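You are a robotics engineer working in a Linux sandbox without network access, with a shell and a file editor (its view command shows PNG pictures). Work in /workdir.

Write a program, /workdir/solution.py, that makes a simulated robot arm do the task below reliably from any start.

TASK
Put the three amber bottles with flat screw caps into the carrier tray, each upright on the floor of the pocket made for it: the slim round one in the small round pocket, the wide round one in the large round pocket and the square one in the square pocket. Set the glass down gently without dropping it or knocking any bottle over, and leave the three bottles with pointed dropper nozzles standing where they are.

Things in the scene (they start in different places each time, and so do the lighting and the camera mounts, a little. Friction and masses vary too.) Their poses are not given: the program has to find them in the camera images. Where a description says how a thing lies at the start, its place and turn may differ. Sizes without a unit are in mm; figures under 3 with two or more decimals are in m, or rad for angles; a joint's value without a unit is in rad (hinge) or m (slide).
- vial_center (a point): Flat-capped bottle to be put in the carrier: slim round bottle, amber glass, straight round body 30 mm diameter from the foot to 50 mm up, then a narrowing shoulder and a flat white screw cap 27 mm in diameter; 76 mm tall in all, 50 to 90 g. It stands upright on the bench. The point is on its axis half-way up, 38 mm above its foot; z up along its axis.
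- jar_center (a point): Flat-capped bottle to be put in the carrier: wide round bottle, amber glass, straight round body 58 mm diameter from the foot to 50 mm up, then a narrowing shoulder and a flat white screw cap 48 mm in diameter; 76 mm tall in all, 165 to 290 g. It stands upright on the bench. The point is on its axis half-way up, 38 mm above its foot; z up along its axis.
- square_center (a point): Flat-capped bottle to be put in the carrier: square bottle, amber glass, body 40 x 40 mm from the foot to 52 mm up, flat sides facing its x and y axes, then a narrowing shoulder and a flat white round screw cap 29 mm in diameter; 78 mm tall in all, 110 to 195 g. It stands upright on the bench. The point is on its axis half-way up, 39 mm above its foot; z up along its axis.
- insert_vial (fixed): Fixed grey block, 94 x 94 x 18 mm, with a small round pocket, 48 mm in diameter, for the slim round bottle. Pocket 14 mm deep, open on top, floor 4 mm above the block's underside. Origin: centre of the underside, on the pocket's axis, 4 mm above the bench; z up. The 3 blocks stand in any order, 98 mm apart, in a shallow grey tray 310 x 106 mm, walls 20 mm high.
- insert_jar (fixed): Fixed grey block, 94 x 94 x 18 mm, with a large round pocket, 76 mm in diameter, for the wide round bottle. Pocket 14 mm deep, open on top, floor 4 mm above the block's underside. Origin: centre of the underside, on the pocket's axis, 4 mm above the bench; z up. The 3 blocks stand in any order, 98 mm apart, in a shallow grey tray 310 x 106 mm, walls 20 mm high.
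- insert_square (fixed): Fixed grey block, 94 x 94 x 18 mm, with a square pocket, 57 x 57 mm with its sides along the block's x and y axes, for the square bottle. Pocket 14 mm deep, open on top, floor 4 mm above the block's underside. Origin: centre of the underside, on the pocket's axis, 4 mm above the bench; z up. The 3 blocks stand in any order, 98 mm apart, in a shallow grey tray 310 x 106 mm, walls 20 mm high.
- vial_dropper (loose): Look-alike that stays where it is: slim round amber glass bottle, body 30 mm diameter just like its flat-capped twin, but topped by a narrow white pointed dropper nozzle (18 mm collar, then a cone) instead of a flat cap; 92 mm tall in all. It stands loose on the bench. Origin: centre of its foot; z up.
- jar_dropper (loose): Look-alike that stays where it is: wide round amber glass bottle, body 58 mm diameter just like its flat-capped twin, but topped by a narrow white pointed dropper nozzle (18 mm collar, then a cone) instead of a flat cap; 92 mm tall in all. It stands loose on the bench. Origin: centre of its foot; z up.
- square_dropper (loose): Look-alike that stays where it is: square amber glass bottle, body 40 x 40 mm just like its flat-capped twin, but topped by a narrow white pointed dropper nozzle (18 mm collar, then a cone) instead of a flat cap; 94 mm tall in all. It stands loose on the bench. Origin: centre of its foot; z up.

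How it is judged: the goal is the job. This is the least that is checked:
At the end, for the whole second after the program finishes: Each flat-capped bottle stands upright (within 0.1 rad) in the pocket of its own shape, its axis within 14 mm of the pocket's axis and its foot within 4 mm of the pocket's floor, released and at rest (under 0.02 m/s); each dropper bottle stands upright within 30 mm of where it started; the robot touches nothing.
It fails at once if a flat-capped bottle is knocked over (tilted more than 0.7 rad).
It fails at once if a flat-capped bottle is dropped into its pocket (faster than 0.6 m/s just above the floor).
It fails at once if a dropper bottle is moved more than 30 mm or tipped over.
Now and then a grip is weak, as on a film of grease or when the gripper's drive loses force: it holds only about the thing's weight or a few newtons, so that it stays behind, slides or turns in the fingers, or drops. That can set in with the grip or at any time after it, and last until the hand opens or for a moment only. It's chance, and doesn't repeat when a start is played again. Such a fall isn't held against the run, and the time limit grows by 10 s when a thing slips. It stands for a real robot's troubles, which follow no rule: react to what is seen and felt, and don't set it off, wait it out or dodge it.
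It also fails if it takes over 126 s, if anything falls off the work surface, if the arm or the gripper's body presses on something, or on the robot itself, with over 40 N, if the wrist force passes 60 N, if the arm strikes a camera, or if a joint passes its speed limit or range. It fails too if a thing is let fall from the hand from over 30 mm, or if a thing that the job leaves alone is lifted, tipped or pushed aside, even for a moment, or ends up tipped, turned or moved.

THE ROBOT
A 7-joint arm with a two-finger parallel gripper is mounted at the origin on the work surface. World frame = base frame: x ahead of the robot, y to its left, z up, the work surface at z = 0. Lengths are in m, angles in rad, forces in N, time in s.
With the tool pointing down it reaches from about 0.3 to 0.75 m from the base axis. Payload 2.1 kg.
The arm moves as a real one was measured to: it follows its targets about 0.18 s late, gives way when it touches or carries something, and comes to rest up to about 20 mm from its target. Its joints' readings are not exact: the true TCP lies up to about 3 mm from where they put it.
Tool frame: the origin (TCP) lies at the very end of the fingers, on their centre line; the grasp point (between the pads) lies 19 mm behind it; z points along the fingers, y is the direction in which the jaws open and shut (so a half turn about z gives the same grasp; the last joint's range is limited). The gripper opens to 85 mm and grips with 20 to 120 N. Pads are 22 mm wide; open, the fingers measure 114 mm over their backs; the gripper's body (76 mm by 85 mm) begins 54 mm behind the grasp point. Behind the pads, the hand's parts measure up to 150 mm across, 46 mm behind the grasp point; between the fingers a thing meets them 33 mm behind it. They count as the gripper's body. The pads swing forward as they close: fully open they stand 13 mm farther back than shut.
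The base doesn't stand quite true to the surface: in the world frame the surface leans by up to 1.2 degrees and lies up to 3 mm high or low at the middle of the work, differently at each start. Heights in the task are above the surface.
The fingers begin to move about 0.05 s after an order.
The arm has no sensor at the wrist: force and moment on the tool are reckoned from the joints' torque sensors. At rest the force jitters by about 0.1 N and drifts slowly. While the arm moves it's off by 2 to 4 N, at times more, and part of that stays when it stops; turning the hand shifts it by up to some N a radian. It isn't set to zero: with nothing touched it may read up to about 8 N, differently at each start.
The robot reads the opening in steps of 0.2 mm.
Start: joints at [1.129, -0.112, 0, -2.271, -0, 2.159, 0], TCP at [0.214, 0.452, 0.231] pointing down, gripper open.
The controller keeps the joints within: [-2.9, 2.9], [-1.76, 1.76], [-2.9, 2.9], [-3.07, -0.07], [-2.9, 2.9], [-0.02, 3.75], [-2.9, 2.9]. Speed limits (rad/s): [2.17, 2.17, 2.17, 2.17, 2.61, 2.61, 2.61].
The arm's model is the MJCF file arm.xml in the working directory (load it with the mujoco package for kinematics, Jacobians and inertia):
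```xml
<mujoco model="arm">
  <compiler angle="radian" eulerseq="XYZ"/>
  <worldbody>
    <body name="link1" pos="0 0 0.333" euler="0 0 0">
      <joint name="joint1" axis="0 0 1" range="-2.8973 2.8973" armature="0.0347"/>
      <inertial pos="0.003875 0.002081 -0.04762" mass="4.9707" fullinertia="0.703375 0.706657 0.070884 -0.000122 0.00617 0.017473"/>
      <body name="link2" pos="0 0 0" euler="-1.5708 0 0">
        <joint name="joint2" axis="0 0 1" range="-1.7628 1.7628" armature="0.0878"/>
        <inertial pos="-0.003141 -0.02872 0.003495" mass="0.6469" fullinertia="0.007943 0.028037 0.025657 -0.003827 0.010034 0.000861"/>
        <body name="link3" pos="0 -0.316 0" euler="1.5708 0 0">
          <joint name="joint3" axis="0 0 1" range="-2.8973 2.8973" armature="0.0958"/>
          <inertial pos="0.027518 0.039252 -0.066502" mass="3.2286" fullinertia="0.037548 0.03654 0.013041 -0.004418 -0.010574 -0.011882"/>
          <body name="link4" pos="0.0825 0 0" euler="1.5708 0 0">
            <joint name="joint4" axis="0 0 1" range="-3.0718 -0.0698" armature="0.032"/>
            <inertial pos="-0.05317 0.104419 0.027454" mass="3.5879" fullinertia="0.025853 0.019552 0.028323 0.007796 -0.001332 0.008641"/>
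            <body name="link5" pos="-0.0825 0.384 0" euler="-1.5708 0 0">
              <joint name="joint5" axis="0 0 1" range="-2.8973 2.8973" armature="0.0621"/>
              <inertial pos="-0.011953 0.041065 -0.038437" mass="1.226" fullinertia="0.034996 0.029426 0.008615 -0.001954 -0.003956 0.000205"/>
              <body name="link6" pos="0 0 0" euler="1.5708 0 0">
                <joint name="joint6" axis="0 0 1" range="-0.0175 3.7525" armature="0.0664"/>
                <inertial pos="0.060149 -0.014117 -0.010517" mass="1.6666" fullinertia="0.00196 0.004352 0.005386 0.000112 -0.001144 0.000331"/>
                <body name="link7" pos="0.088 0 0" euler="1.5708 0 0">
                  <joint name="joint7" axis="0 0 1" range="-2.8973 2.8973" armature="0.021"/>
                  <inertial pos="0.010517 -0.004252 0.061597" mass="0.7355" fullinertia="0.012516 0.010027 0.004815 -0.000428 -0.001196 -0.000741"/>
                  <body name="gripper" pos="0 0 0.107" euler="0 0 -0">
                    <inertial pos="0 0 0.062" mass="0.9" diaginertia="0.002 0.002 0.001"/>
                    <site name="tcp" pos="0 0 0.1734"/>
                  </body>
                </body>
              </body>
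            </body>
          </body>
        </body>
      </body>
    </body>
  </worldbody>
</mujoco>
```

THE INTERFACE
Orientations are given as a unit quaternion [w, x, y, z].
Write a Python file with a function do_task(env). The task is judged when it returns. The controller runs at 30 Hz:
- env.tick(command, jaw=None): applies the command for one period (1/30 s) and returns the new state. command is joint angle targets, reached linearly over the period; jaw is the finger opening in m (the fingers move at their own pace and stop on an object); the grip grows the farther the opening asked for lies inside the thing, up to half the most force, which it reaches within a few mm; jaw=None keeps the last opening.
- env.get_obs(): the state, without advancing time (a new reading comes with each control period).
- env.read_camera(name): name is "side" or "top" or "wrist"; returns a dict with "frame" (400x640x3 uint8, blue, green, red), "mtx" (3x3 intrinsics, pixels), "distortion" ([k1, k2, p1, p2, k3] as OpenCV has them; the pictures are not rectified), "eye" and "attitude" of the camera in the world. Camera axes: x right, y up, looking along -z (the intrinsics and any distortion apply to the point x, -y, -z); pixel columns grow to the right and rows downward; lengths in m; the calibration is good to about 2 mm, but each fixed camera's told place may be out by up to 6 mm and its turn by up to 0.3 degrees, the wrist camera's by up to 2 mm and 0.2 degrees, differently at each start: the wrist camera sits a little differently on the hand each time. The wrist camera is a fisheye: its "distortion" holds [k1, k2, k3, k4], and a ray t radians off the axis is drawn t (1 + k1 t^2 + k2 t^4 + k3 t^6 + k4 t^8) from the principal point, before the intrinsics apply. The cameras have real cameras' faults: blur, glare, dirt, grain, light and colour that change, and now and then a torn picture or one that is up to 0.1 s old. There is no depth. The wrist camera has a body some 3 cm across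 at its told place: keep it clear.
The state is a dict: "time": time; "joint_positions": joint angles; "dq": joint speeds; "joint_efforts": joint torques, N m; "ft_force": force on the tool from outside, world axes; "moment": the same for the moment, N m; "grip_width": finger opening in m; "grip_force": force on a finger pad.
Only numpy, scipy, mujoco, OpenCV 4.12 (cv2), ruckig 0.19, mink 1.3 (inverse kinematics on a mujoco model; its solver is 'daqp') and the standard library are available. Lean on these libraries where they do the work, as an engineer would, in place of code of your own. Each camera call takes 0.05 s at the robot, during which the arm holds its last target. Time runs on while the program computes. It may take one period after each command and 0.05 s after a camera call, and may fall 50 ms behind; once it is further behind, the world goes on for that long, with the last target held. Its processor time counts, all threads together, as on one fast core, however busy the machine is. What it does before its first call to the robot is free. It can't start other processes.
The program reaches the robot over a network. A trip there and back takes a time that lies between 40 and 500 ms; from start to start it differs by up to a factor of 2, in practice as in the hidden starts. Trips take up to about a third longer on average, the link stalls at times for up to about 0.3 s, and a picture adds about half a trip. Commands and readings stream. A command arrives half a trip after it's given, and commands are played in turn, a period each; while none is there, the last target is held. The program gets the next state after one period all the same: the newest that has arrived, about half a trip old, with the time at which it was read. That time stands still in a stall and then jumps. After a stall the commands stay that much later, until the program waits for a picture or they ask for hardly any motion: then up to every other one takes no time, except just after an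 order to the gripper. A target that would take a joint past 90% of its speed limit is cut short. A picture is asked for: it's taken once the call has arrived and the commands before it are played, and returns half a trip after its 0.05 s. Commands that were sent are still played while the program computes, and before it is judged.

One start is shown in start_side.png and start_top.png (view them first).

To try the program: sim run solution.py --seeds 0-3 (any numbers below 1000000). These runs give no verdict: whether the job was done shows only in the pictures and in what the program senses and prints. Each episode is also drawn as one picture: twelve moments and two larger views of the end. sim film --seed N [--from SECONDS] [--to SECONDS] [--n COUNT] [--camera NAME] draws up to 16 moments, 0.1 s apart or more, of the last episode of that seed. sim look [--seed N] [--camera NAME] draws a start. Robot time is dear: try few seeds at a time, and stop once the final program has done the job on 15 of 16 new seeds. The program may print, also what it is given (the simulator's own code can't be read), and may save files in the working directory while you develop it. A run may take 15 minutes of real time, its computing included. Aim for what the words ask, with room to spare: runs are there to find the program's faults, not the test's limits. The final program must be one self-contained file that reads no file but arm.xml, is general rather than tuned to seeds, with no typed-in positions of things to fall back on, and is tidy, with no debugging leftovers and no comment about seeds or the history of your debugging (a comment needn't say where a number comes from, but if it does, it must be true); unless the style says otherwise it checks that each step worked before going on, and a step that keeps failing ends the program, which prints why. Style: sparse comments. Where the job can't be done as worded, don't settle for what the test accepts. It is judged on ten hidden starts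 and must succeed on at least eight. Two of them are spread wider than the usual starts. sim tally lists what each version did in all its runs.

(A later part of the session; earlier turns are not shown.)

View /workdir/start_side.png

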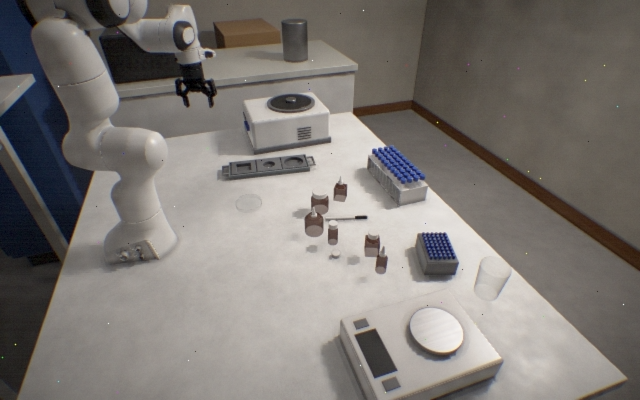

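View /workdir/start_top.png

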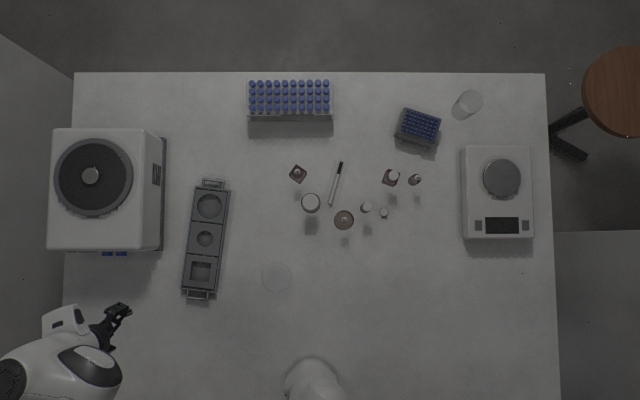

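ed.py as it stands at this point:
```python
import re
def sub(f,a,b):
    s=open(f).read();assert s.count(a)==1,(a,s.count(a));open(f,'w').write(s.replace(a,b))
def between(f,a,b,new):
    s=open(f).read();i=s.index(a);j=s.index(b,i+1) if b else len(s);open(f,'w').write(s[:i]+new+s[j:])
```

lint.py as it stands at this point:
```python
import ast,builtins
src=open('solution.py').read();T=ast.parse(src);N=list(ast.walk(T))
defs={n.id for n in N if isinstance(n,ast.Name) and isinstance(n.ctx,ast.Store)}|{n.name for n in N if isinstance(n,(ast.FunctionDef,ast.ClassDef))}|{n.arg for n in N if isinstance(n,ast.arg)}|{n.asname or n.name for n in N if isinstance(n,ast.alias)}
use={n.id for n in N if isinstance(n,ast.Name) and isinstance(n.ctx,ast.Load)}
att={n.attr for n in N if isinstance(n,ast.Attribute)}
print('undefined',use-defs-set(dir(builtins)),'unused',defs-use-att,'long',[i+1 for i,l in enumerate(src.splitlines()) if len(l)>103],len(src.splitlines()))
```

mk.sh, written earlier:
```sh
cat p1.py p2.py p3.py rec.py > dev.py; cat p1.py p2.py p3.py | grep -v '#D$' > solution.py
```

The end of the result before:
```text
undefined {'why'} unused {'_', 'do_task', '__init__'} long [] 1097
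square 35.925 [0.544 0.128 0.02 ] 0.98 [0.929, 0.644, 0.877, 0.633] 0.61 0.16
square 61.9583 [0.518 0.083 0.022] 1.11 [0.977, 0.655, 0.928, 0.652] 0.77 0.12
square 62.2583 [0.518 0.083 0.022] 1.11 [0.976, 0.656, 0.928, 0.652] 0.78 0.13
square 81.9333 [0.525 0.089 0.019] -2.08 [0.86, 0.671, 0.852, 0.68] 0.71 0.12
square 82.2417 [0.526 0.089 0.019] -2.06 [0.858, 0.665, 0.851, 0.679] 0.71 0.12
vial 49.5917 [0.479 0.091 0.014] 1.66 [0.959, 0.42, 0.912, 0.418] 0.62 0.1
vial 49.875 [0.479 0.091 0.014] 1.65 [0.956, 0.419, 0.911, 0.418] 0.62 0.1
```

```bash
cd /workdir; sed -n '/^# Motion/,$p' solution.py | head -330
```

```bash
cd /workdir; sed -n '/^# Motion/,$p' solution.py | tail -n +331
```

```bash
cd /workdir; cat dev.py lay.py > dev_lay.py; (cat dev.py inj.py; echo "TICKS=12;KIND=4") > dev_drop.py; sim run dev_lay.py --seeds 0 | cut -c1-140 | grep -v 'held\|tray\|route'; sim run dev_drop.py --seeds 5 | cut -c1-140
```

```text
# Motion

DT = 1 / 30
JOINT_STIFFNESS = np.diag([30, 33, 20, 27, 26, 25, 19])
TOOL_STIFFNESS = np.diag([230] * 3 + [18] * 3)
JOINT_DAMPING = np.diag([3.1, 6.3, 3.8, 6.6, 2.2, 2.7, 2.7])
TOOL_DAMPING = np.diag([22] * 3 + [2.7] * 3)
FRICTION = np.array([0.55, 0.86, 0.32, 0.77, 0.8, 0.65, 0.62])
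TORQUE_BIAS = np.array([-0.19, -1.07, -0.19, 0.92, -0.07, 0.02, 0.01])
JOINT_SPEED = 1.4
OPEN = 0.085


def hand_rotation(pose):
    """A hand pose is x, y, z, yaw, pitch; at zero pitch the fingers point down."""
    return rot("xyz", [np.pi, pose[4], pose[3]])


class Arm:
    def __init__(self, env):
        self.env = env
        self.model = mujoco.MjModel.from_xml_path("arm.xml")
        self.model.opt.gravity[:] = 0
        self.data = mujoco.MjData(self.model)
        self.state = env.get_obs()
        q = np.array(self.state["joint_positions"])
        self.ik = mink.Configuration(self.model, q)
        self.tool_task = mink.FrameTask("tcp", "site", 1.0, 0.5, lm_damping=0.1)
        self.elbow_task = mink.PostureTask(self.model, [0, 0, 0.01, 0, 0, 0, 0])
        self.elbow_task.set_target(q)
        self.limits = [mink.ConfigurationLimit(self.model, min_distance_from_limits=0.08)]
        tcp, R = self.tool()
        self.pose = np.array([*tcp, bearing(R[:, 0]), 0.0])
        self.history = deque([q] * 30, 30)
        self.lift = deque([self.state["ft_force"][2]], 15)
        self.heading = np.zeros(7)
        self.trim = np.zeros(7)
        self.lag = 5
        self.jaw = OPEN
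        self.payload = 0.0
        view = View(env.read_camera("wrist"))
        self.mount = (tcp - view.eye) @ view.R, view.R.T @ R

    def tool(self):
        self.data.qpos[:] = self.state["joint_positions"]
        mujoco.mj_kinematics(self.model, self.data)
        return self.data.site_xpos[0].copy(), self.data.site_xmat[0].reshape(3, 3).copy()

    def solve(self, ik, pose):
        self.tool_task.set_target(mink.SE3.from_rotation_and_translation(
            mink.SO3.from_matrix(hand_rotation(pose)), pose[:3]))
        speed = mink.solve_ik(ik, [self.tool_task, self.elbow_task], DT, "daqp", 1e-6,
                              limits=self.limits)
        speed = speed / max(1, abs(speed).max() / JOINT_SPEED)
        ik.integrate_inplace(speed, DT)
        return speed

    def can_reach(self, poses):
        ik = mink.Configuration(self.model, self.ik.q)
        for start, end in pairwise([self.pose, *poses]):
            for pose in np.linspace(start, end, 20 + int(30 * abs(end - start).sum())):
                self.solve(ik, pose)
            if np.linalg.norm(self.tool_task.compute_error(ik)) > 0.003 or ik.q[3] < -2.85:
                return False
        return True

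    def step(self, pose, correct=True):
        """Aim past the pose by what the arm's springs will lose, and trim the rest."""
        self.pose = np.array(pose)
        speed = self.solve(self.ik, self.pose)
        past, data = self.history, self.data
        past.append(self.ik.q.copy())
        data.qpos[:], data.qvel[:] = past[-1], speed
        data.qacc[:] = (past[-1] - past[-2] - past[-3] + past[-4]) / (2 * DT ** 2)
        mujoco.mj_inverse(self.model, data)
        J = np.zeros((6, 7))
        mujoco.mj_jacSite(self.model, data, J[:3], J[3:], 0)

        self.heading += speed * DT / 0.002
        pace = abs(past[-1] - past[-12]).max()
        self.trim *= 1 - min(0.2 * pace, 0.05)
        if correct:
            # The link's delay varies, so compare with the nearest of the recent targets.
            errors = np.array(past)[-self.lag - 8:-self.lag + 1] - self.state["joint_positions"]
            error = errors[np.linalg.norm(errors, axis=1).argmin()] / (1 + (pace / 0.08) ** 2)
            self.trim = np.clip(self.trim + 0.035 * error, -0.04, 0.04)
            self.heading += 2.5 * error
        self.heading = self.heading.clip(-1, 1)
        torque = (data.qfrc_inverse + (JOINT_DAMPING + J.T @ TOOL_DAMPING @ J) @ speed
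                  + FRICTION * self.heading + TORQUE_BIAS + J[2] * 9.81 * self.payload)
        lead = np.linalg.solve(JOINT_STIFFNESS + J.T @ TOOL_STIFFNESS @ J, torque)
        self.state = self.env.tick(past[-1] + lead + self.trim, self.jaw)
        self.lift.append(self.state["ft_force"][2])

    def follow(self, poses, speed, accel, abort=None, correct=True):
        """Run along the poses; brake and return False as soon as abort() holds."""
        poses = np.vstack([self.pose, poses])
        arc = np.r_[0, np.linalg.norm(np.diff(poses, axis=0) * [1, 1, 1, 0.24, 0.38], axis=1).cumsum()]
        generator, inp, out = ruckig.Ruckig(1, DT), ruckig.InputParameter(1), ruckig.OutputParameter(1)
        inp.target_position = [arc[-1]]
        inp.max_velocity, inp.max_acceleration, inp.max_jerk = [speed], [accel], [5 * accel]
        completed, result = True, ruckig.Result.Working
        while result == ruckig.Result.Working:
            if completed and abort and abort():
                completed = False
                inp.control_interface = ruckig.ControlInterface.Velocity
                inp.max_acceleration, inp.max_jerk = [1.2], [15.0]
            result = generator.update(inp, out)
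            out.pass_to_input(inp)
            self.step([np.interp(out.new_position[0], arc, column) for column in poses.T], correct)
        return completed

    def wait(self, seconds, correct=True):
        for _ in range(round(seconds / DT)):
            self.step(self.pose, correct)

    def error(self):
        return self.tool()[0] - self.pose[:3]

    def pushed_up(self, force):
        """A test of whether the upward force has grown by so much from now."""
        before = np.mean(self.lift)
        return lambda: np.mean(list(self.lift)[-3:]) - before > force

    def settle(self, tolerance, timeout=1.5):
        self.wait(self.lag * DT)
        for _ in range(round(timeout / DT)):
            near = np.linalg.norm(self.error() / tolerance) < 1
            if near and abs(self.state["dq"]).max() < 0.025:
                break
            self.step(self.pose)

    def move_jaw(self, opening, speed):
        for self.jaw in np.linspace(self.jaw, opening, 2 + int(abs(opening - self.jaw) / speed / DT)):
            self.step(self.pose, False)

    def fixed_view(self, name):
        """The median of three pictures; the time they take also gives the link's delay."""
        shots, times = [], []
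        for _ in range(3):
            shots.append(self.env.read_camera(name))
            times.append(self.env.get_obs()["time"])
        self.lag = int(np.clip(round((np.diff(times).min() - 0.05) / 1.5 / DT) + 3, 4, 20))
        frame = np.median([s["frame"] for s in shots], 0).astype(np.uint8)
        return View({**shots[0], "frame": frame})

    def tool_in(self, view):
        return view.eye + view.R @ self.mount[0], view.R @ self.mount[1]

    def wrist_view(self):
        view = View(self.env.read_camera("wrist"))
        self.state = self.env.get_obs()
        tcp, R = self.tool_in(view)
        for box in hand_boxes(self.state["grip_width"])[:4]:
            view.blank(view.valid, corners(box) @ R.T + tcp, 8)
        return view


# The job

SURVEY_HEIGHT, TURNING_HEIGHT, SAFE_HEIGHT = 0.22, 0.15, 0.125
CARRY_LOW, CARRY_HIGH = 0.040, 0.120
GRIP_DEPTH = 0.044
FIRM_GRIP = 20
ATTEMPTS = 6


def surface_points(bottle):
    return np.vstack([np.linspace(*np.split(p, 2), 4).reshape(-1, 3) for p in bottle.parts])


def clearance(pose, opening, points):
    boxes = hand_boxes(opening)
    local = ((points - pose[:3]) @ hand_rotation(pose))[:, None]
    gaps = np.maximum(boxes[:, 0] - local, local - boxes[:, 1])
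    return (np.linalg.norm(gaps.clip(0), axis=2) + gaps.max(2).clip(None, 0)).min()


def opening_for(bottle):
    return min(bottle.shape.width + 0.03, OPEN)


def at_height(pose, z):
    return np.array([pose[0], pose[1], z, *pose[3:]])


def backed_off(pose, distance):
    return np.array([*pose[:3] - distance * hand_rotation(pose)[:, 2], *pose[3:]])


def lean_of(held):
    return np.arctan2(held.R[0, 2], -held.R[2, 2])


def pose_for(held, foot, yaw):
    """The hand pose that puts a bottle, given in the tool frame, upright with its foot there."""
    lean = lean_of(held)
    pose = np.array([*foot, yaw, -lean if abs(lean) > 0.05 else 0])
    pose[:3] -= hand_rotation(pose) @ held.foot
    return pose


def smooth(path):
    """The path with rounded corners, at millimetre steps."""
    arc = np.r_[0, np.linalg.norm(np.diff(path, axis=0), axis=1).cumsum()]
    steps = np.linspace(0, arc[-1], 2 + int(arc[-1] / 0.001))
    path = np.transpose([np.interp(steps, arc, column) for column in np.transpose(path)])
    path = np.pad(path, ((80, 80), (0, 0)), "reflect", reflect_type="odd")
    return ndimage.gaussian_filter1d(path, 18, axis=0)[80:-80]


class Job:
    def __init__(self, env):
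        self.arm = Arm(env)
        self.tray = self.racks = self.bench = self.litter = None
        self.bottles = []

    def go(self, pose, tolerance=0.012):
        self.arm.follow([pose], 0.3, 0.7)
        self.arm.settle(tolerance)

    def look_from(self, x, y, yaw=0.0):
        reach = np.hypot(x, y)
        xy = np.array([x, y]) * np.clip(reach, 0.36, 0.7) / reach
        self.go([*xy, SURVEY_HEIGHT, yaw, 0])
        return self.arm.wrist_view()

    def survey_tray(self, top):
        guesses = spot_trays(top)
        for guess in guesses[:1] + guesses[:3]:
            views = [self.look_from(*(guess.origin + rot("z", guess.yaw) @ shift)[:2], guess.yaw)
                     for shift in ([-0.03, 0.03, 0], [0.02, -0.08, 0])]
            self.tray = fit_tray(views, guess)
            if self.tray.match > 0.38:
                return views
        raise Failure("the tray was not found")

    def survey_bottles(self, side):
        spots = side.amber_spots(25)[:7]
        if not len(spots):
            raise Failure("no amber bottle is in sight")
        (near, right, _), (far, left, _) = spots.min(0), spots.max(0)
        far, left, right = max(far - 0.03, near + 0.08), left - 0.07, right + 0.07
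        x, y = (near + far) / 2, (left + right) / 2
        views = []
        for stations in ([(far, left), (far, right), (near, right), (near - 0.02, left)],
                         [(x, left + 0.1), (far + 0.06, y), (x, right - 0.1)]):
            views += [self.look_from(*xy) for xy in stations]
            self.bottles = find_bottles(views)
            if len(self.bottles) == 6 and min(b.match for b in self.bottles) > 0.75:
                break
        missing = set(SHAPES) - {b.kind for b in self.bottles if not b.dropper}
        if missing:
            raise Failure(f"no flat-capped {' or '.join(missing)} was found")
        return views

    def survey(self):
        top, side = self.arm.fixed_view("top"), self.arm.fixed_view("side")
        self.racks = find_racks(top)
        views = self.survey_tray(top) + self.survey_bottles(side)
        feet = np.array([b.foot for b in self.bottles] + 3 * [self.tray.origin])
        rows = np.vstack([np.c_[feet[:, :2], np.ones(len(feet))], 0.2 * np.eye(3)[:2]])
        self.bench = np.linalg.lstsq(rows, np.r_[feet[:, 2], 0, 0], rcond=None)[0]
        self.litter = cKDTree(np.vstack([find_litter(views, self.bench), self.tray.points()[:, :2]]))
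        self.bottles = [replace(b, foot=self.on_bench(b.foot)) for b in self.bottles]

    def on_bench(self, point):
        return np.array([point[0], point[1], self.bench @ [point[0], point[1], 1]])

    def others(self, bottle):
        return [b for b in self.bottles if b.dropper or b.kind != bottle.kind]

    def obstacles(self, bottle):
        return np.vstack([self.racks] + [surface_points(b) for b in self.others(bottle)])

    def seated(self, bottle):
        offset = bottle.foot - self.tray.pocket(bottle.kind)
        return np.hypot(*offset[:2]) < 0.012 and offset[2] < 0.008 and bottle.tilt < 0.1

    def explored(self, xy):
        """Whether points are in easy reach and among, or just short of, the bottles and pockets."""
        known = np.array([b.foot for b in self.bottles] + [self.tray.pocket(k) for k in SHAPES])
        region = np.vstack([known[:, :2] + d for d in product((-0.11, 0.04), (-0.03, 0.03))])
        return (Delaunay(region).find_simplex(xy) >= 0) & (abs(np.hypot(*xy.T) - 0.53) < 0.21)

    def route(self, bottle, start, goal):
        """A path for the bottle's axis that keeps wide of everything, and its narrowest gap."""
        points = self.obstacles(bottle)

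        def gap(xy):
            glass = cKDTree(points[:, :2]).query(xy)[0] - bottle.radius
            fingers = cKDTree(points[points[:, 2] > 0.058, :2]).query(xy)[0]
            return np.minimum(glass, fingers - bottle.shape.width / 2 - 0.016)

        cells = grid(np.arange(0.2, 0.8, 0.01), np.arange(-0.6, 0.6, 0.01)).reshape(-1, 2)
        outside = ~self.explored(cells)
        littered = self.litter.query(cells, distance_upper_bound=0.05)[0] < bottle.radius + 0.005
        cost = 1 + (0.035 / gap(cells).clip(0.004)) ** 3 + 1.5 * littered + 2000 * outside
        tree = cKDTree(cells)
        i, j = tree.query_pairs(0.023, output_type="ndarray").T
        weights = (cost[i] + cost[j]) * np.linalg.norm(cells[i] - cells[j], axis=1)
        node, last = tree.query([start, goal])[1]
        graph = sparse.csr_matrix((weights, (i, j)), (len(cells),) * 2)
        onward = dijkstra(graph, directed=False, indices=last, return_predecessors=True)[1]
        path = [start]
        while node != last and (node := onward[node]) != last:
            path.append(cells[node])
        path = smooth(path + [goal])
        return path, gap(path).min()

    def grasp_pose(self, bottle):
        """Choose the turn of the hand that leaves the most room to the neighbours."""
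        ahead = bearing(bottle.foot)
        if bottle.kind == "square":
            turns = wrap(bearing(bottle.R[:, 0]) - ahead + np.arange(4) * np.pi / 2)
        else:
            turns = np.arange(-1.6, 1.6, 0.1)
        points = self.obstacles(bottle)
        tcp = bottle.foot + bottle.R[:, 2] * bottle.shape.body
        tcp[2] = bottle.foot[2] + bottle.shape.height - GRIP_DEPTH

        def merit(pose):
            room = min(clearance(pose, opening_for(bottle), points), 0.03)
            askew = abs(hand_rotation(pose)[:, 1] @ bottle.R[:, 2])
            return room - 0.003 * abs(pose[3] - self.tray.yaw) - 0.05 * askew

        return max((np.array([*tcp, ahead + turn, 0]) for turn in turns if abs(turn) < 2), key=merit)

    def approach(self, bottle):
        """Hover over the bottle, make sure of its cap and measure it from close by."""
```

```text
        for needed in (0.8, 0.7, 0.6, 0.5):
            self.go(at_height(self.grasp_pose(bottle), bottle.foot[2] + SAFE_HEIGHT), 0.004)
            flat, dropper = fit_tops([self.arm.wrist_view()], bottle, self.others(bottle))
            if flat.match > max(needed, dropper.match + 0.03):
                return replace(flat, foot=at_height(flat.foot, bottle.foot[2]))
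            twin = next((b for b in self.bottles if b.dropper and b.kind == bottle.kind), None)
            if twin and dropper.match > max(0.8, flat.match + 0.05):
                rest = [b for b in self.bottles if b.kind != bottle.kind]
                bottle = replace(twin, dropper=False)
                self.bottles = rest + [bottle, dropper]
        raise Failure(f"the {bottle.kind}'s flat cap could not be made out")

    def grasp(self, bottle):
        """The bottle's pose in the tool frame, or None if no firm grip was had."""
        arm = self.arm
        pose = self.grasp_pose(bottle)
        turn = wrap(pose[3] - arm.pose[3], np.pi / 2) if bottle.kind == "square" else 0
        pose[3] = arm.pose[3] + turn
        arm.jaw = opening_for(bottle)
        if not arm.follow([at_height(pose, pose[2] + 0.06), pose], 0.1, 0.3, arm.pushed_up(10)):
            return None
        self.close_on(bottle)
        held = bottle.relative_to(*arm.tool())
        held = replace(held, foot=held.foot * [1, 0, 1], R=rot("xy", [np.pi, -lean_of(held)]))
        held, _ = self.inspect(held)
        if held is None or self.weak():
            print(f"No firm grip on the {bottle.kind}")
            return None
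        return held

    def close_on(self, bottle):
        arm = self.arm
        arm.settle(0.0025)
        for last in (False, True):
            arm.move_jaw(bottle.shape.width - 0.008, 0.05)
            arm.jaw = 0.0
            arm.wait(0.1 + arm.lag * DT, correct=False)
            if last or not self.weak():
                return
            print(f"The grip on the {bottle.kind} feels weak: gripping again")
            arm.move_jaw(opening_for(bottle), 0.1)

    def weak(self):
        return self.arm.state["grip_force"] < FIRM_GRIP

    def empty(self, bottle):
        return self.arm.state["grip_width"] < bottle.shape.cap - 0.008

    def inspect(self, held):
        """The bottle's pose in the tool frame (None if it has gone) and the picture taken."""
        for needed in (0.75, 0.55):
            view = self.arm.wrist_view()
            if self.empty(held):
                print(f"The {held.kind} is not in the hand")
                return None, view
            tcp, R = self.arm.tool_in(view)
            spreads = block_diag(R.T * [[0.004], [0.003], [0.02]], 0.3 * R[:, 1])
            fits = []
            for slide in (0, 0.02, 0.04):
                bottle = held.carried_by(tcp - slide * UP, R)
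                for grain in (COARSE, FINE):
                    bottle = fit_bottle([view], bottle, spreads, self.others(held), grain)
                fits.append(replace(bottle, match=bottle.match - slide / 2))
                if bottle.match > 0.9:
                    break
            bottle = max(fits, key=lambda b: b.match)
            if bottle.match > needed:
                return bottle.relative_to(tcp, R), view
        return held, view

    def carry(self, held):
        """Take the bottle to its pocket, or to the nearest bare spot if the grip gives way."""
        arm = self.arm
        start = held.carried_by(*arm.tool()).foot
        path, gap = self.route(held, start[:2], self.tray.pocket(held.kind)[:2])
        height = CARRY_LOW if gap > 0.014 else CARRY_HIGH
        yaws = np.linspace(arm.pose[3], self.tray.yaw, len(path))
        poses = np.array([pose_for(held, self.on_bench(xy) + height * UP, yaw)
                          for xy, yaw in zip(path, yaws)])
        width = arm.state["grip_width"]

        def slipping():
            return self.weak() or arm.state["grip_width"] < width - 0.0015

        arm.payload = held.shape.mass
        arm.follow(poses[:1], 0.08, 0.3, slipping)
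        while True:
            seen, _ = self.inspect(held)
            if seen is None:
                return
            here = np.linalg.norm(poses - arm.pose, axis=1).argmin()
            if slipping() or np.linalg.norm(seen.foot - held.foot) > 0.008:
                break
            if arm.follow(poses[here:], 0.14, 0.3, slipping):
                return self.insert(held)

        print(f"The grip on the {held.kind} is giving way: setting it down")
        foot = seen.carried_by(*arm.tool()).foot
        if foot[2] < self.on_bench(foot)[2] + 0.009:
            self.set_down(held, at_height(arm.pose, arm.pose[2] - 0.005))
            return
        stop = self.resting_place(held, poses - [0, 0, height, 0, 0], here)
        if abs(stop - here) > 3:
            detour = [pose_for(seen, self.on_bench(path[i]) + height * UP, yaws[i])
                      for i in np.linspace(here, stop, abs(stop - here) + 1).round().astype(int)]
            if not arm.follow(detour, 0.1, 0.3, lambda: self.empty(held)):
                return
        if stop == len(path) - 1:
            return self.insert(seen)
        floor = self.on_bench(path[stop]) if stop else start
        self.set_down(held, pose_for(seen, floor, arm.pose[3]))

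    def resting_place(self, bottle, poses, here):
        """The index of the nearest pose that is over bare bench or at an end of the way."""
        points = self.obstacles(bottle)
        for i in np.argsort(abs(np.arange(len(poses)) - here)):
            if i in (0, len(poses) - 1):
                return i
            bare = self.litter.query(poses[i, :2])[0] > 0.04
            if bare and clearance(poses[i], opening_for(bottle), points) > 0.01:
                return i

    def insert(self, held):
        """Line the bottle up with its pocket in one close picture and lower it in."""
        arm = self.arm
        for last in (False, True):
            arm.settle([0.005, 0.005, 0.01])
            held, view = self.inspect(held)
            if held is None:
                return
            goal = self.tray.pocket(held.kind)
            tray = refine_tray([view.without([held.carried_by(*arm.tool_in(view))])], self.tray, 0.001)
            if tray.match > 0.15 and np.linalg.norm(tray.pocket(held.kind) - goal) < 0.007:
                goal = tray.pocket(held.kind)
            pose = pose_for(held, goal, self.tray.yaw)
            arm.follow([at_height(pose, pose[2] + 0.022)], 0.05, 0.3)
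            arm.settle([0.0025, 0.0025, 0.015])
            if self.set_down(held, pose) < 0.01 or last:
                return
            arm.follow([at_height(pose, pose[2] + 0.032)], 0.05, 0.3)

    def set_down(self, held, pose):
        """Lower until the bottle is borne; returns how far above the pose that happened."""
        arm = self.arm
        speed = 0.018
        pushed = arm.pushed_up(4 + 9.81 * arm.payload)

        def done(slack):
            return pushed() or self.empty(held) or arm.error()[2] > slack

        arm.follow([at_height(pose, min(arm.pose[2], pose[2] + 0.02))], 0.08, 0.4, lambda: done(0.05))
        while not arm.follow([at_height(pose, pose[2] - 0.025)], speed, 0.3,
                             lambda: done(0.008 + speed * arm.lag * DT), correct=False):
            arm.wait(0.1 + arm.lag * DT, correct=False)
            if done(0.007):
                break
        return arm.tool()[0][2] - pose[2]

    def release(self, bottle):
        arm = self.arm
        arm.payload = 0.0
        relaxed = at_height(arm.pose, max(arm.pose[2], arm.tool()[0][2] - 0.002))
        arm.follow([relaxed], 0.05, 0.5, correct=False)
        arm.jaw = max(arm.jaw, arm.state["grip_width"] - 0.003)
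        arm.move_jaw(opening_for(bottle), 0.07)
        arm.wait(0.15)
        clear = backed_off(arm.pose, 0.05)
        arm.follow([clear, at_height(clear, max(clear[2], SAFE_HEIGHT + 0.01))], 0.12, 0.35)
        arm.jaw = OPEN
        self.go([*arm.pose[:4], 0])

    def righting_grips(self, bottle):
        """Slanted grips on a lying bottle, each with the pitch at which the bottle will stand."""
        axis, ahead = bottle.R[:, 2], bearing(bottle.foot)
        for slant, side in product((0.8, 0.6, 0.35), (1, -1)):
            yaw = ahead + wrap(bearing(side * axis) - ahead)
            pose = np.array([*bottle.foot + 0.038 * axis, yaw, side * slant])
            yield backed_off(pose, -0.15 * bottle.shape.width), side * (slant - np.pi / 2)

    def plan_righting(self, bottle):
        points = np.vstack([self.obstacles(bottle), self.tray.points()])
        shifts = np.arange(-0.15, 0.16, 0.03)
        spots = [self.on_bench(bottle.centre[:2] + shift)
                 for shift in sorted(product(shifts, shifts), key=np.linalg.norm)]
        spots = [s for s in spots if self.litter.query(s[:2])[0] > 0.045 and self.explored(s[:2])]

        def roomy(pose):
            return min(clearance(backed_off(pose, d), opening_for(bottle), points)
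                       for d in (0, 0.025, 0.05)) > 0.006

        for grip, pitch in self.righting_grips(bottle):
            if not (roomy(grip) and self.arm.can_reach([grip])):
                continue
            held = bottle.relative_to(grip[:3], hand_rotation(grip))
            reach = hand_rotation([*grip[:4], pitch]) @ held.foot
            places = ((spot, np.array([*spot - reach, grip[3], pitch])) for spot in spots)
            for spot, place in islice((p for p in places if roomy(p[1])), 0, 16, 4):
                if self.arm.can_reach([grip, at_height(place, TURNING_HEIGHT), place]):
                    return grip, spot
        raise Failure(f"the {bottle.kind} has fallen over where it cannot be stood up")

    def stand_up(self, bottle):
        """Returns where the bottle should be afterwards."""
        print(f"The {bottle.kind} has fallen over: standing it up")
        arm = self.arm
        grip, spot = self.plan_righting(bottle)
        held = bottle.relative_to(grip[:3], hand_rotation(grip))
        ready = backed_off(grip, 0.05)
        arm.jaw = opening_for(bottle)
        arm.follow([at_height(ready, TURNING_HEIGHT)], 0.25, 0.6)
        self.go(ready, 0.005)
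        seen = fit_bottle([arm.wrist_view()], bottle, ON_BENCH[[0, 1, 3]], self.others(bottle))
        if seen.match < 0.6:
            return bottle.centre
        grip[:3] += seen.centre - bottle.centre
        if not arm.follow([grip], 0.06, 0.3, arm.pushed_up(10)):
            return bottle.centre
        self.close_on(bottle)
        held, _ = self.inspect(held)
        if held is None or self.weak():
            return bottle.centre
        arm.payload = bottle.shape.mass
        arm.follow([at_height(grip, TURNING_HEIGHT)], 0.15, 0.4)
        self.go(at_height(pose_for(held, spot, grip[3]), TURNING_HEIGHT))
        held, _ = self.inspect(held)
        if held:
            self.set_down(held, pose_for(held, spot, grip[3]))
        return spot

    def locate(self, bottle, expected):
        """Find a bottle that has left the hand: where expected, or else anywhere on the bench."""
        arm, others = self.arm, self.others(bottle)
        spot, pocket = self.on_bench(expected), self.tray.pocket(bottle.kind)
        for attempt, needed in enumerate((0.85, 0.75, 0.75, 0.7, 0.6)):
            view = arm.wrist_view()
            below = pocket if np.linalg.norm(spot - pocket) < 0.025 else spot
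            found = fit_upright([view], bottle.kind, below, others)
            spots = view.without(others).amber_spots(300)
            if found.match < 0.88 and len(spots):
                spot = self.on_bench(min(spots, key=lambda s: np.linalg.norm(s - spot)))
                found = max(found, fit_upright([view], bottle.kind, spot, others),
                            fit_lying([view], bottle.kind, spot, others), key=lambda b: b.match)
            if found.match > needed and view.sample(view.valid, found.parts[0]).mean() > 0.9:
                return found
            if attempt:
                if not len(spots):
                    spots = arm.fixed_view("side").without(others).amber_spots(25)
                    spot = self.on_bench(spots[0]) if len(spots) else spot
                hover = np.array([*spot[:2], arm.pose[2], bearing(spot) + 0.4 * (-1) ** attempt, 0])
                if arm.can_reach([hover]):
                    self.go(hover)
        raise Failure(f"the {bottle.kind} was lost from sight")

    def transfer(self, bottle):
        for _ in range(ATTEMPTS):
            if bottle.tilt > 0.7:
                expected = self.stand_up(bottle)
                self.release(bottle)
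                self.go([*expected[:2], *self.arm.pose[2:]])
            else:
                if held := self.grasp(self.approach(bottle)):
                    self.carry(held)
                expected = self.arm.pose[:3]
                self.release(bottle)
            bottle = self.locate(bottle, expected)
            self.bottles = self.others(bottle) + [bottle]
            if self.seated(bottle):
                print(f"The {bottle.kind} stands in its pocket")
                return
            if bottle.tilt < 0.08 and bottle.foot[2] < self.on_bench(bottle.foot)[2] + 0.006:
                bottle = replace(bottle, foot=self.on_bench(bottle.foot))
        raise Failure(f"the {bottle.kind} is not in its pocket after {ATTEMPTS} tries")

    def run(self):
        self.survey()
        targets = [b for b in self.bottles if not b.dropper]
        for bottle in sorted(targets, key=lambda b: np.linalg.norm(b.foot - self.tray.origin)):
            self.transfer(bottle)
        self.go([*self.tray.origin[:2] - [0, 0.06], SURVEY_HEIGHT, self.tray.yaw, 0])


def do_task(env):
    try:
        Job(env).run()
    except Failure as why:
        print("Stopped:", why)
```

```text
seed 0: ran (119.78 s, 4.44 s of it while the program computed)
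  peaks (forces smoothed over 0.04 s; joint_speed as a share of its limit): {'wrist_N': 9.53, 'joint_speed': 0.59}
  printed:
    Tray(origin=array([0.5227067 , 0.29709966, 0.00394372]), yaw=np.float64(0.09707810331169403), order=('jar', 'vial', 'square'), match=np.
    [('vial', False, [0.589, -0.274, 0.001], 0.9), ('vial', True, [0.651, -0.145, 0.001], 0.91), ('jar', False, [0.475, -0.102, 0.0], 0.95),
    square look [-0.0032  0.0005 -0.001 ] 0.97 0.71 18.85
     under 0.93 1.57
     LOCATED [-0.0908 -0.2094  0.0082] 1.571 0.93 35.825
    The square has fallen over: standing it up
     lying [-0.0017 -0.0039  0.    ] 0.974024 [0.548 0.125 0.016 0.976 0.8  ] [0.544 0.119 0.002]
     down [0.0041 0.0021 0.0131] 0.0008 False 52.375
     under 0.96 0.01
     LOCATED [-0.0724 -0.1982 -0.0113] 0.006 0.96 59.7167
    square look [-0.0009 -0.0026 -0.0006] 0.97 0.74 62.1917
     down [-0.0026 -0.0019  0.0132] -0.0002 True 74.9583
     under 0.96 0.0
     LOCATED [-0.005  -0.0001  0.002 ] 0.004 0.96 78.025
    The square stands in its pocket
    jar look [-0.0019  0.0022 -0.0004] 0.98 0.4 81.075
     down [0.0006 0.0012 0.0131] 0.0038 True 93.4
     under 0.96 0.02
     LOCATED [-0.001   0.001   0.0024] 0.015 0.96 96.4917
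    The jar stands in its pocket
    vial look [ 0.0027  0.0022 -0.0001] 0.96 0.74 99.6833
     down [-0.      0.001   0.0131] 0.0039 True 113.8
     under 0.95 0.01
     LOCATED [-0.0012  0.0026  0.0007] 0.012 0.95 117.075
    The vial stands in its pocket
    data/r_433225.pkl
seed 0 drawn, picture: /workdir/pics/film_25_0.png
1 run
seed 5: ran (81.07 s, 4.41 s of it while the program computed)
  peaks (forces smoothed over 0.04 s; joint_speed as a share of its limit): {'wrist_N': 10.4, 'joint_speed': 0.46}
  printed:
    Tray(origin=array([0.51340316, 0.26575616, 0.0007856 ]), yaw=np.float64(0.10659191245153002), order=('square', 'vial', 'jar'), match=np.
    [('vial', False, [0.515, 0.063, -0.006], 0.94), ('vial', True, [0.632, -0.129, -0.005], 0.91), ('jar', False, [0.569, -0.183, -0.006], 0
    vial look [-0.0041  0.0008 -0.0005] 0.94 0.64 17.1417
     held [ 0.0028 -0.0001  0.0346] 0.0 0.9 0.0278 60.3 20.15
     route 0.071 208
     held [ 0.0039 -0.0005  0.0377] 0.01 0.93 0.0278 60.2 21.45
     held [ 0.0023 -0.0004  0.0339] 0.0 0.97 0.0278 60.2 23.9833
     tray [-0.0012  0.0016  0.    ] 0.45
     down [-0.0014  0.0003  0.0081] -0.0018 True 27.3833
     under 0.95 0.02
     LOCATED [-0.0033  0.0007  0.0006] 0.019 0.95 30.3083
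    The vial stands in its pocket
    square look [-0.0024  0.0028 -0.001 ] 0.97 0.72 32.4
     held [-0.001   0.0005  0.0351] 0.0 0.96 0.0387 62.3 36.1833
     route 0.043 374
     held [-0.0007  0.0004  0.0356] 0.0 0.96 0.0387 62.1 37.675
    INJECT 39.0083
     held [0.0161 0.0022 0.0626] 0.05 0.88 0.0426 0.0 39.575
    The grip on the square is giving way: setting it down
    175 187
     under 0.97 0.01
     LOCATED [ 0.1364 -0.1328 -0.0112] 0.01 0.97 42.8417
    square look [-0.0002  0.0003 -0.0007] 0.97 0.72 44.9917
     held [-0.0002  0.0003  0.0355] 0.0 0.95 0.0387 62.3 48.4333
     route 0.043 223
     held [-0.0002  0.0003  0.0358] 0.0 0.95 0.0387 62.2 49.6583
     held [-0.0006  0.0004  0.0344] 0.0 0.98 0.0387 62.2 52.3
     tray [-0.0022  0.0002  0.0001] 0.23
     down [0.0009 0.001  0.0124] 0.0002 True 55.8583
     under 0.95 0.02
     LOCATED [-0.0015  0.0005  0.0014] 0.021 0.95 58.8417
    The square stands in its pocket
    jar look [ 0.0016  0.0023 -0.001 ] 0.95 0.38 61.6417
     held [-0.0015  0.0006  0.0317] 0.02 0.95 0.0554 63.8 65.1833
     route 0.026 628
     held [-0.0011  0.0005  0.0328] 0.01 0.94 0.0554 63.6 66.4083
     held [-0.002   0.0007  0.0315] 0.01 0.96 0.0566 20.2 71.8333
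     tray [-0.0017  0.0031  0.    ] 0.4
     down [0.0032 0.0027 0.0105] 0.0001 False 75.2583
     under 0.95 0.02
     LOCATED [0.0009 0.0054 0.0017] 0.024 0.95 78.2
    The jar stands in its pocket
    data/r_425705.pkl
seed 5 drawn, picture: /workdir/pics/film_26_5.png
1 run
```

```bash
cd /workdir; python - <<'E'
from ed import *
sub('p3.py','''        if foot[2] < self.on_bench(foot)[2] + 0.009:
''','''        if foot[2] < self.on_bench(foot)[2] + 0.013:
            # It has all but landed; lifting it by the edge of its cap could topple it.
''')
E
sh mk.sh; python lint.py; cat > ends.py <<'E'
import sys,glob,os,cv2,numpy as np
ims=[]
for s in range(int(sys.argv[1]),int(sys.argv[2])+1):
    im=cv2.imread(max(glob.glob(f'pics/film_*_{s}.png'),key=os.path.getmtime))
    ims.append(cv2.putText(np.hstack([np.vstack([im[:225,:300],im[450:675,900:]]),im[675:,:600]]),str(s),(310,60),0,1,(0,255,0),2))
cv2.imwrite('m.png',np.vstack([np.hstack(ims[i:i+2]) for i in range(0,len(ims),2)]))
E
sim run solution.py --seeds 100-105 | grep -v drawn; python ends.py 100 105; sim tally | tail -2
```

View /workdir/m.png

```text
undefined {'why'} unused {'__init__', 'do_task', '_'} long [] 1098
seed 100: ran (69.18 s, 3.45 s of it while the program computed)
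  peaks (forces smoothed over 0.04 s; joint_speed as a share of its limit): {'wrist_N': 7.96, 'joint_speed': 0.58}
  printed:
    The jar stands in its pocket
    The vial stands in its pocket
    The square stands in its pocket
seed 101: ran (76.87 s, 3.52 s of it while the program computed)
  peaks (forces smoothed over 0.04 s; joint_speed as a share of its limit): {'wrist_N': 8.44, 'joint_speed': 0.61}
  printed:
    The vial stands in its pocket
    The jar stands in its pocket
    No firm grip on the square
    The square stands in its pocket
seed 102: ran (80.74 s, 4.13 s of it while the program computed)
  peaks (forces smoothed over 0.04 s; joint_speed as a share of its limit): {'wrist_N': 7.51, 'joint_speed': 0.57}
  printed:
    The vial stands in its pocket
    The square stands in its pocket
    The jar stands in its pocket
seed 103: ran (86.45 s, 4.6 s of it while the program computed)
  peaks (forces smoothed over 0.04 s; joint_speed as a share of its limit): {'wrist_N': 8.29, 'joint_speed': 0.57}
  printed:
    The square stands in its pocket
    The jar stands in its pocket
    The vial stands in its pocket
seed 104: ran (20.46 s, 2.73 s of it while the program computed)
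  peaks (forces smoothed over 0.04 s; joint_speed as a share of its limit): {'wrist_N': 1.61, 'joint_speed': 0.5}
  printed:
    Stopped: the square's flat cap could not be made out
seed 105: ran (88.52 s, 4.1 s of it while the program computed)
  peaks (forces smoothed over 0.04 s; joint_speed as a share of its limit): {'wrist_N': 9.59, 'joint_speed': 0.56}
  printed:
    The vial stands in its pocket
    The grip on the square is giving way: setting it down
    The square stands in its pocket
    The jar stands in its pocket
6 run
version 13, dev_drop.py: 1 runs, on seeds 5; peak wrist force 10 N, highest fall 18 mm, largest shift of a thing to be left alone 0 mm
version 14, solution.py as it stands: 6 runs, on seeds 100-105; peak wrist force 10 N, highest fall 0 mm, largest shift of a thing to be left alone 0 mm
```

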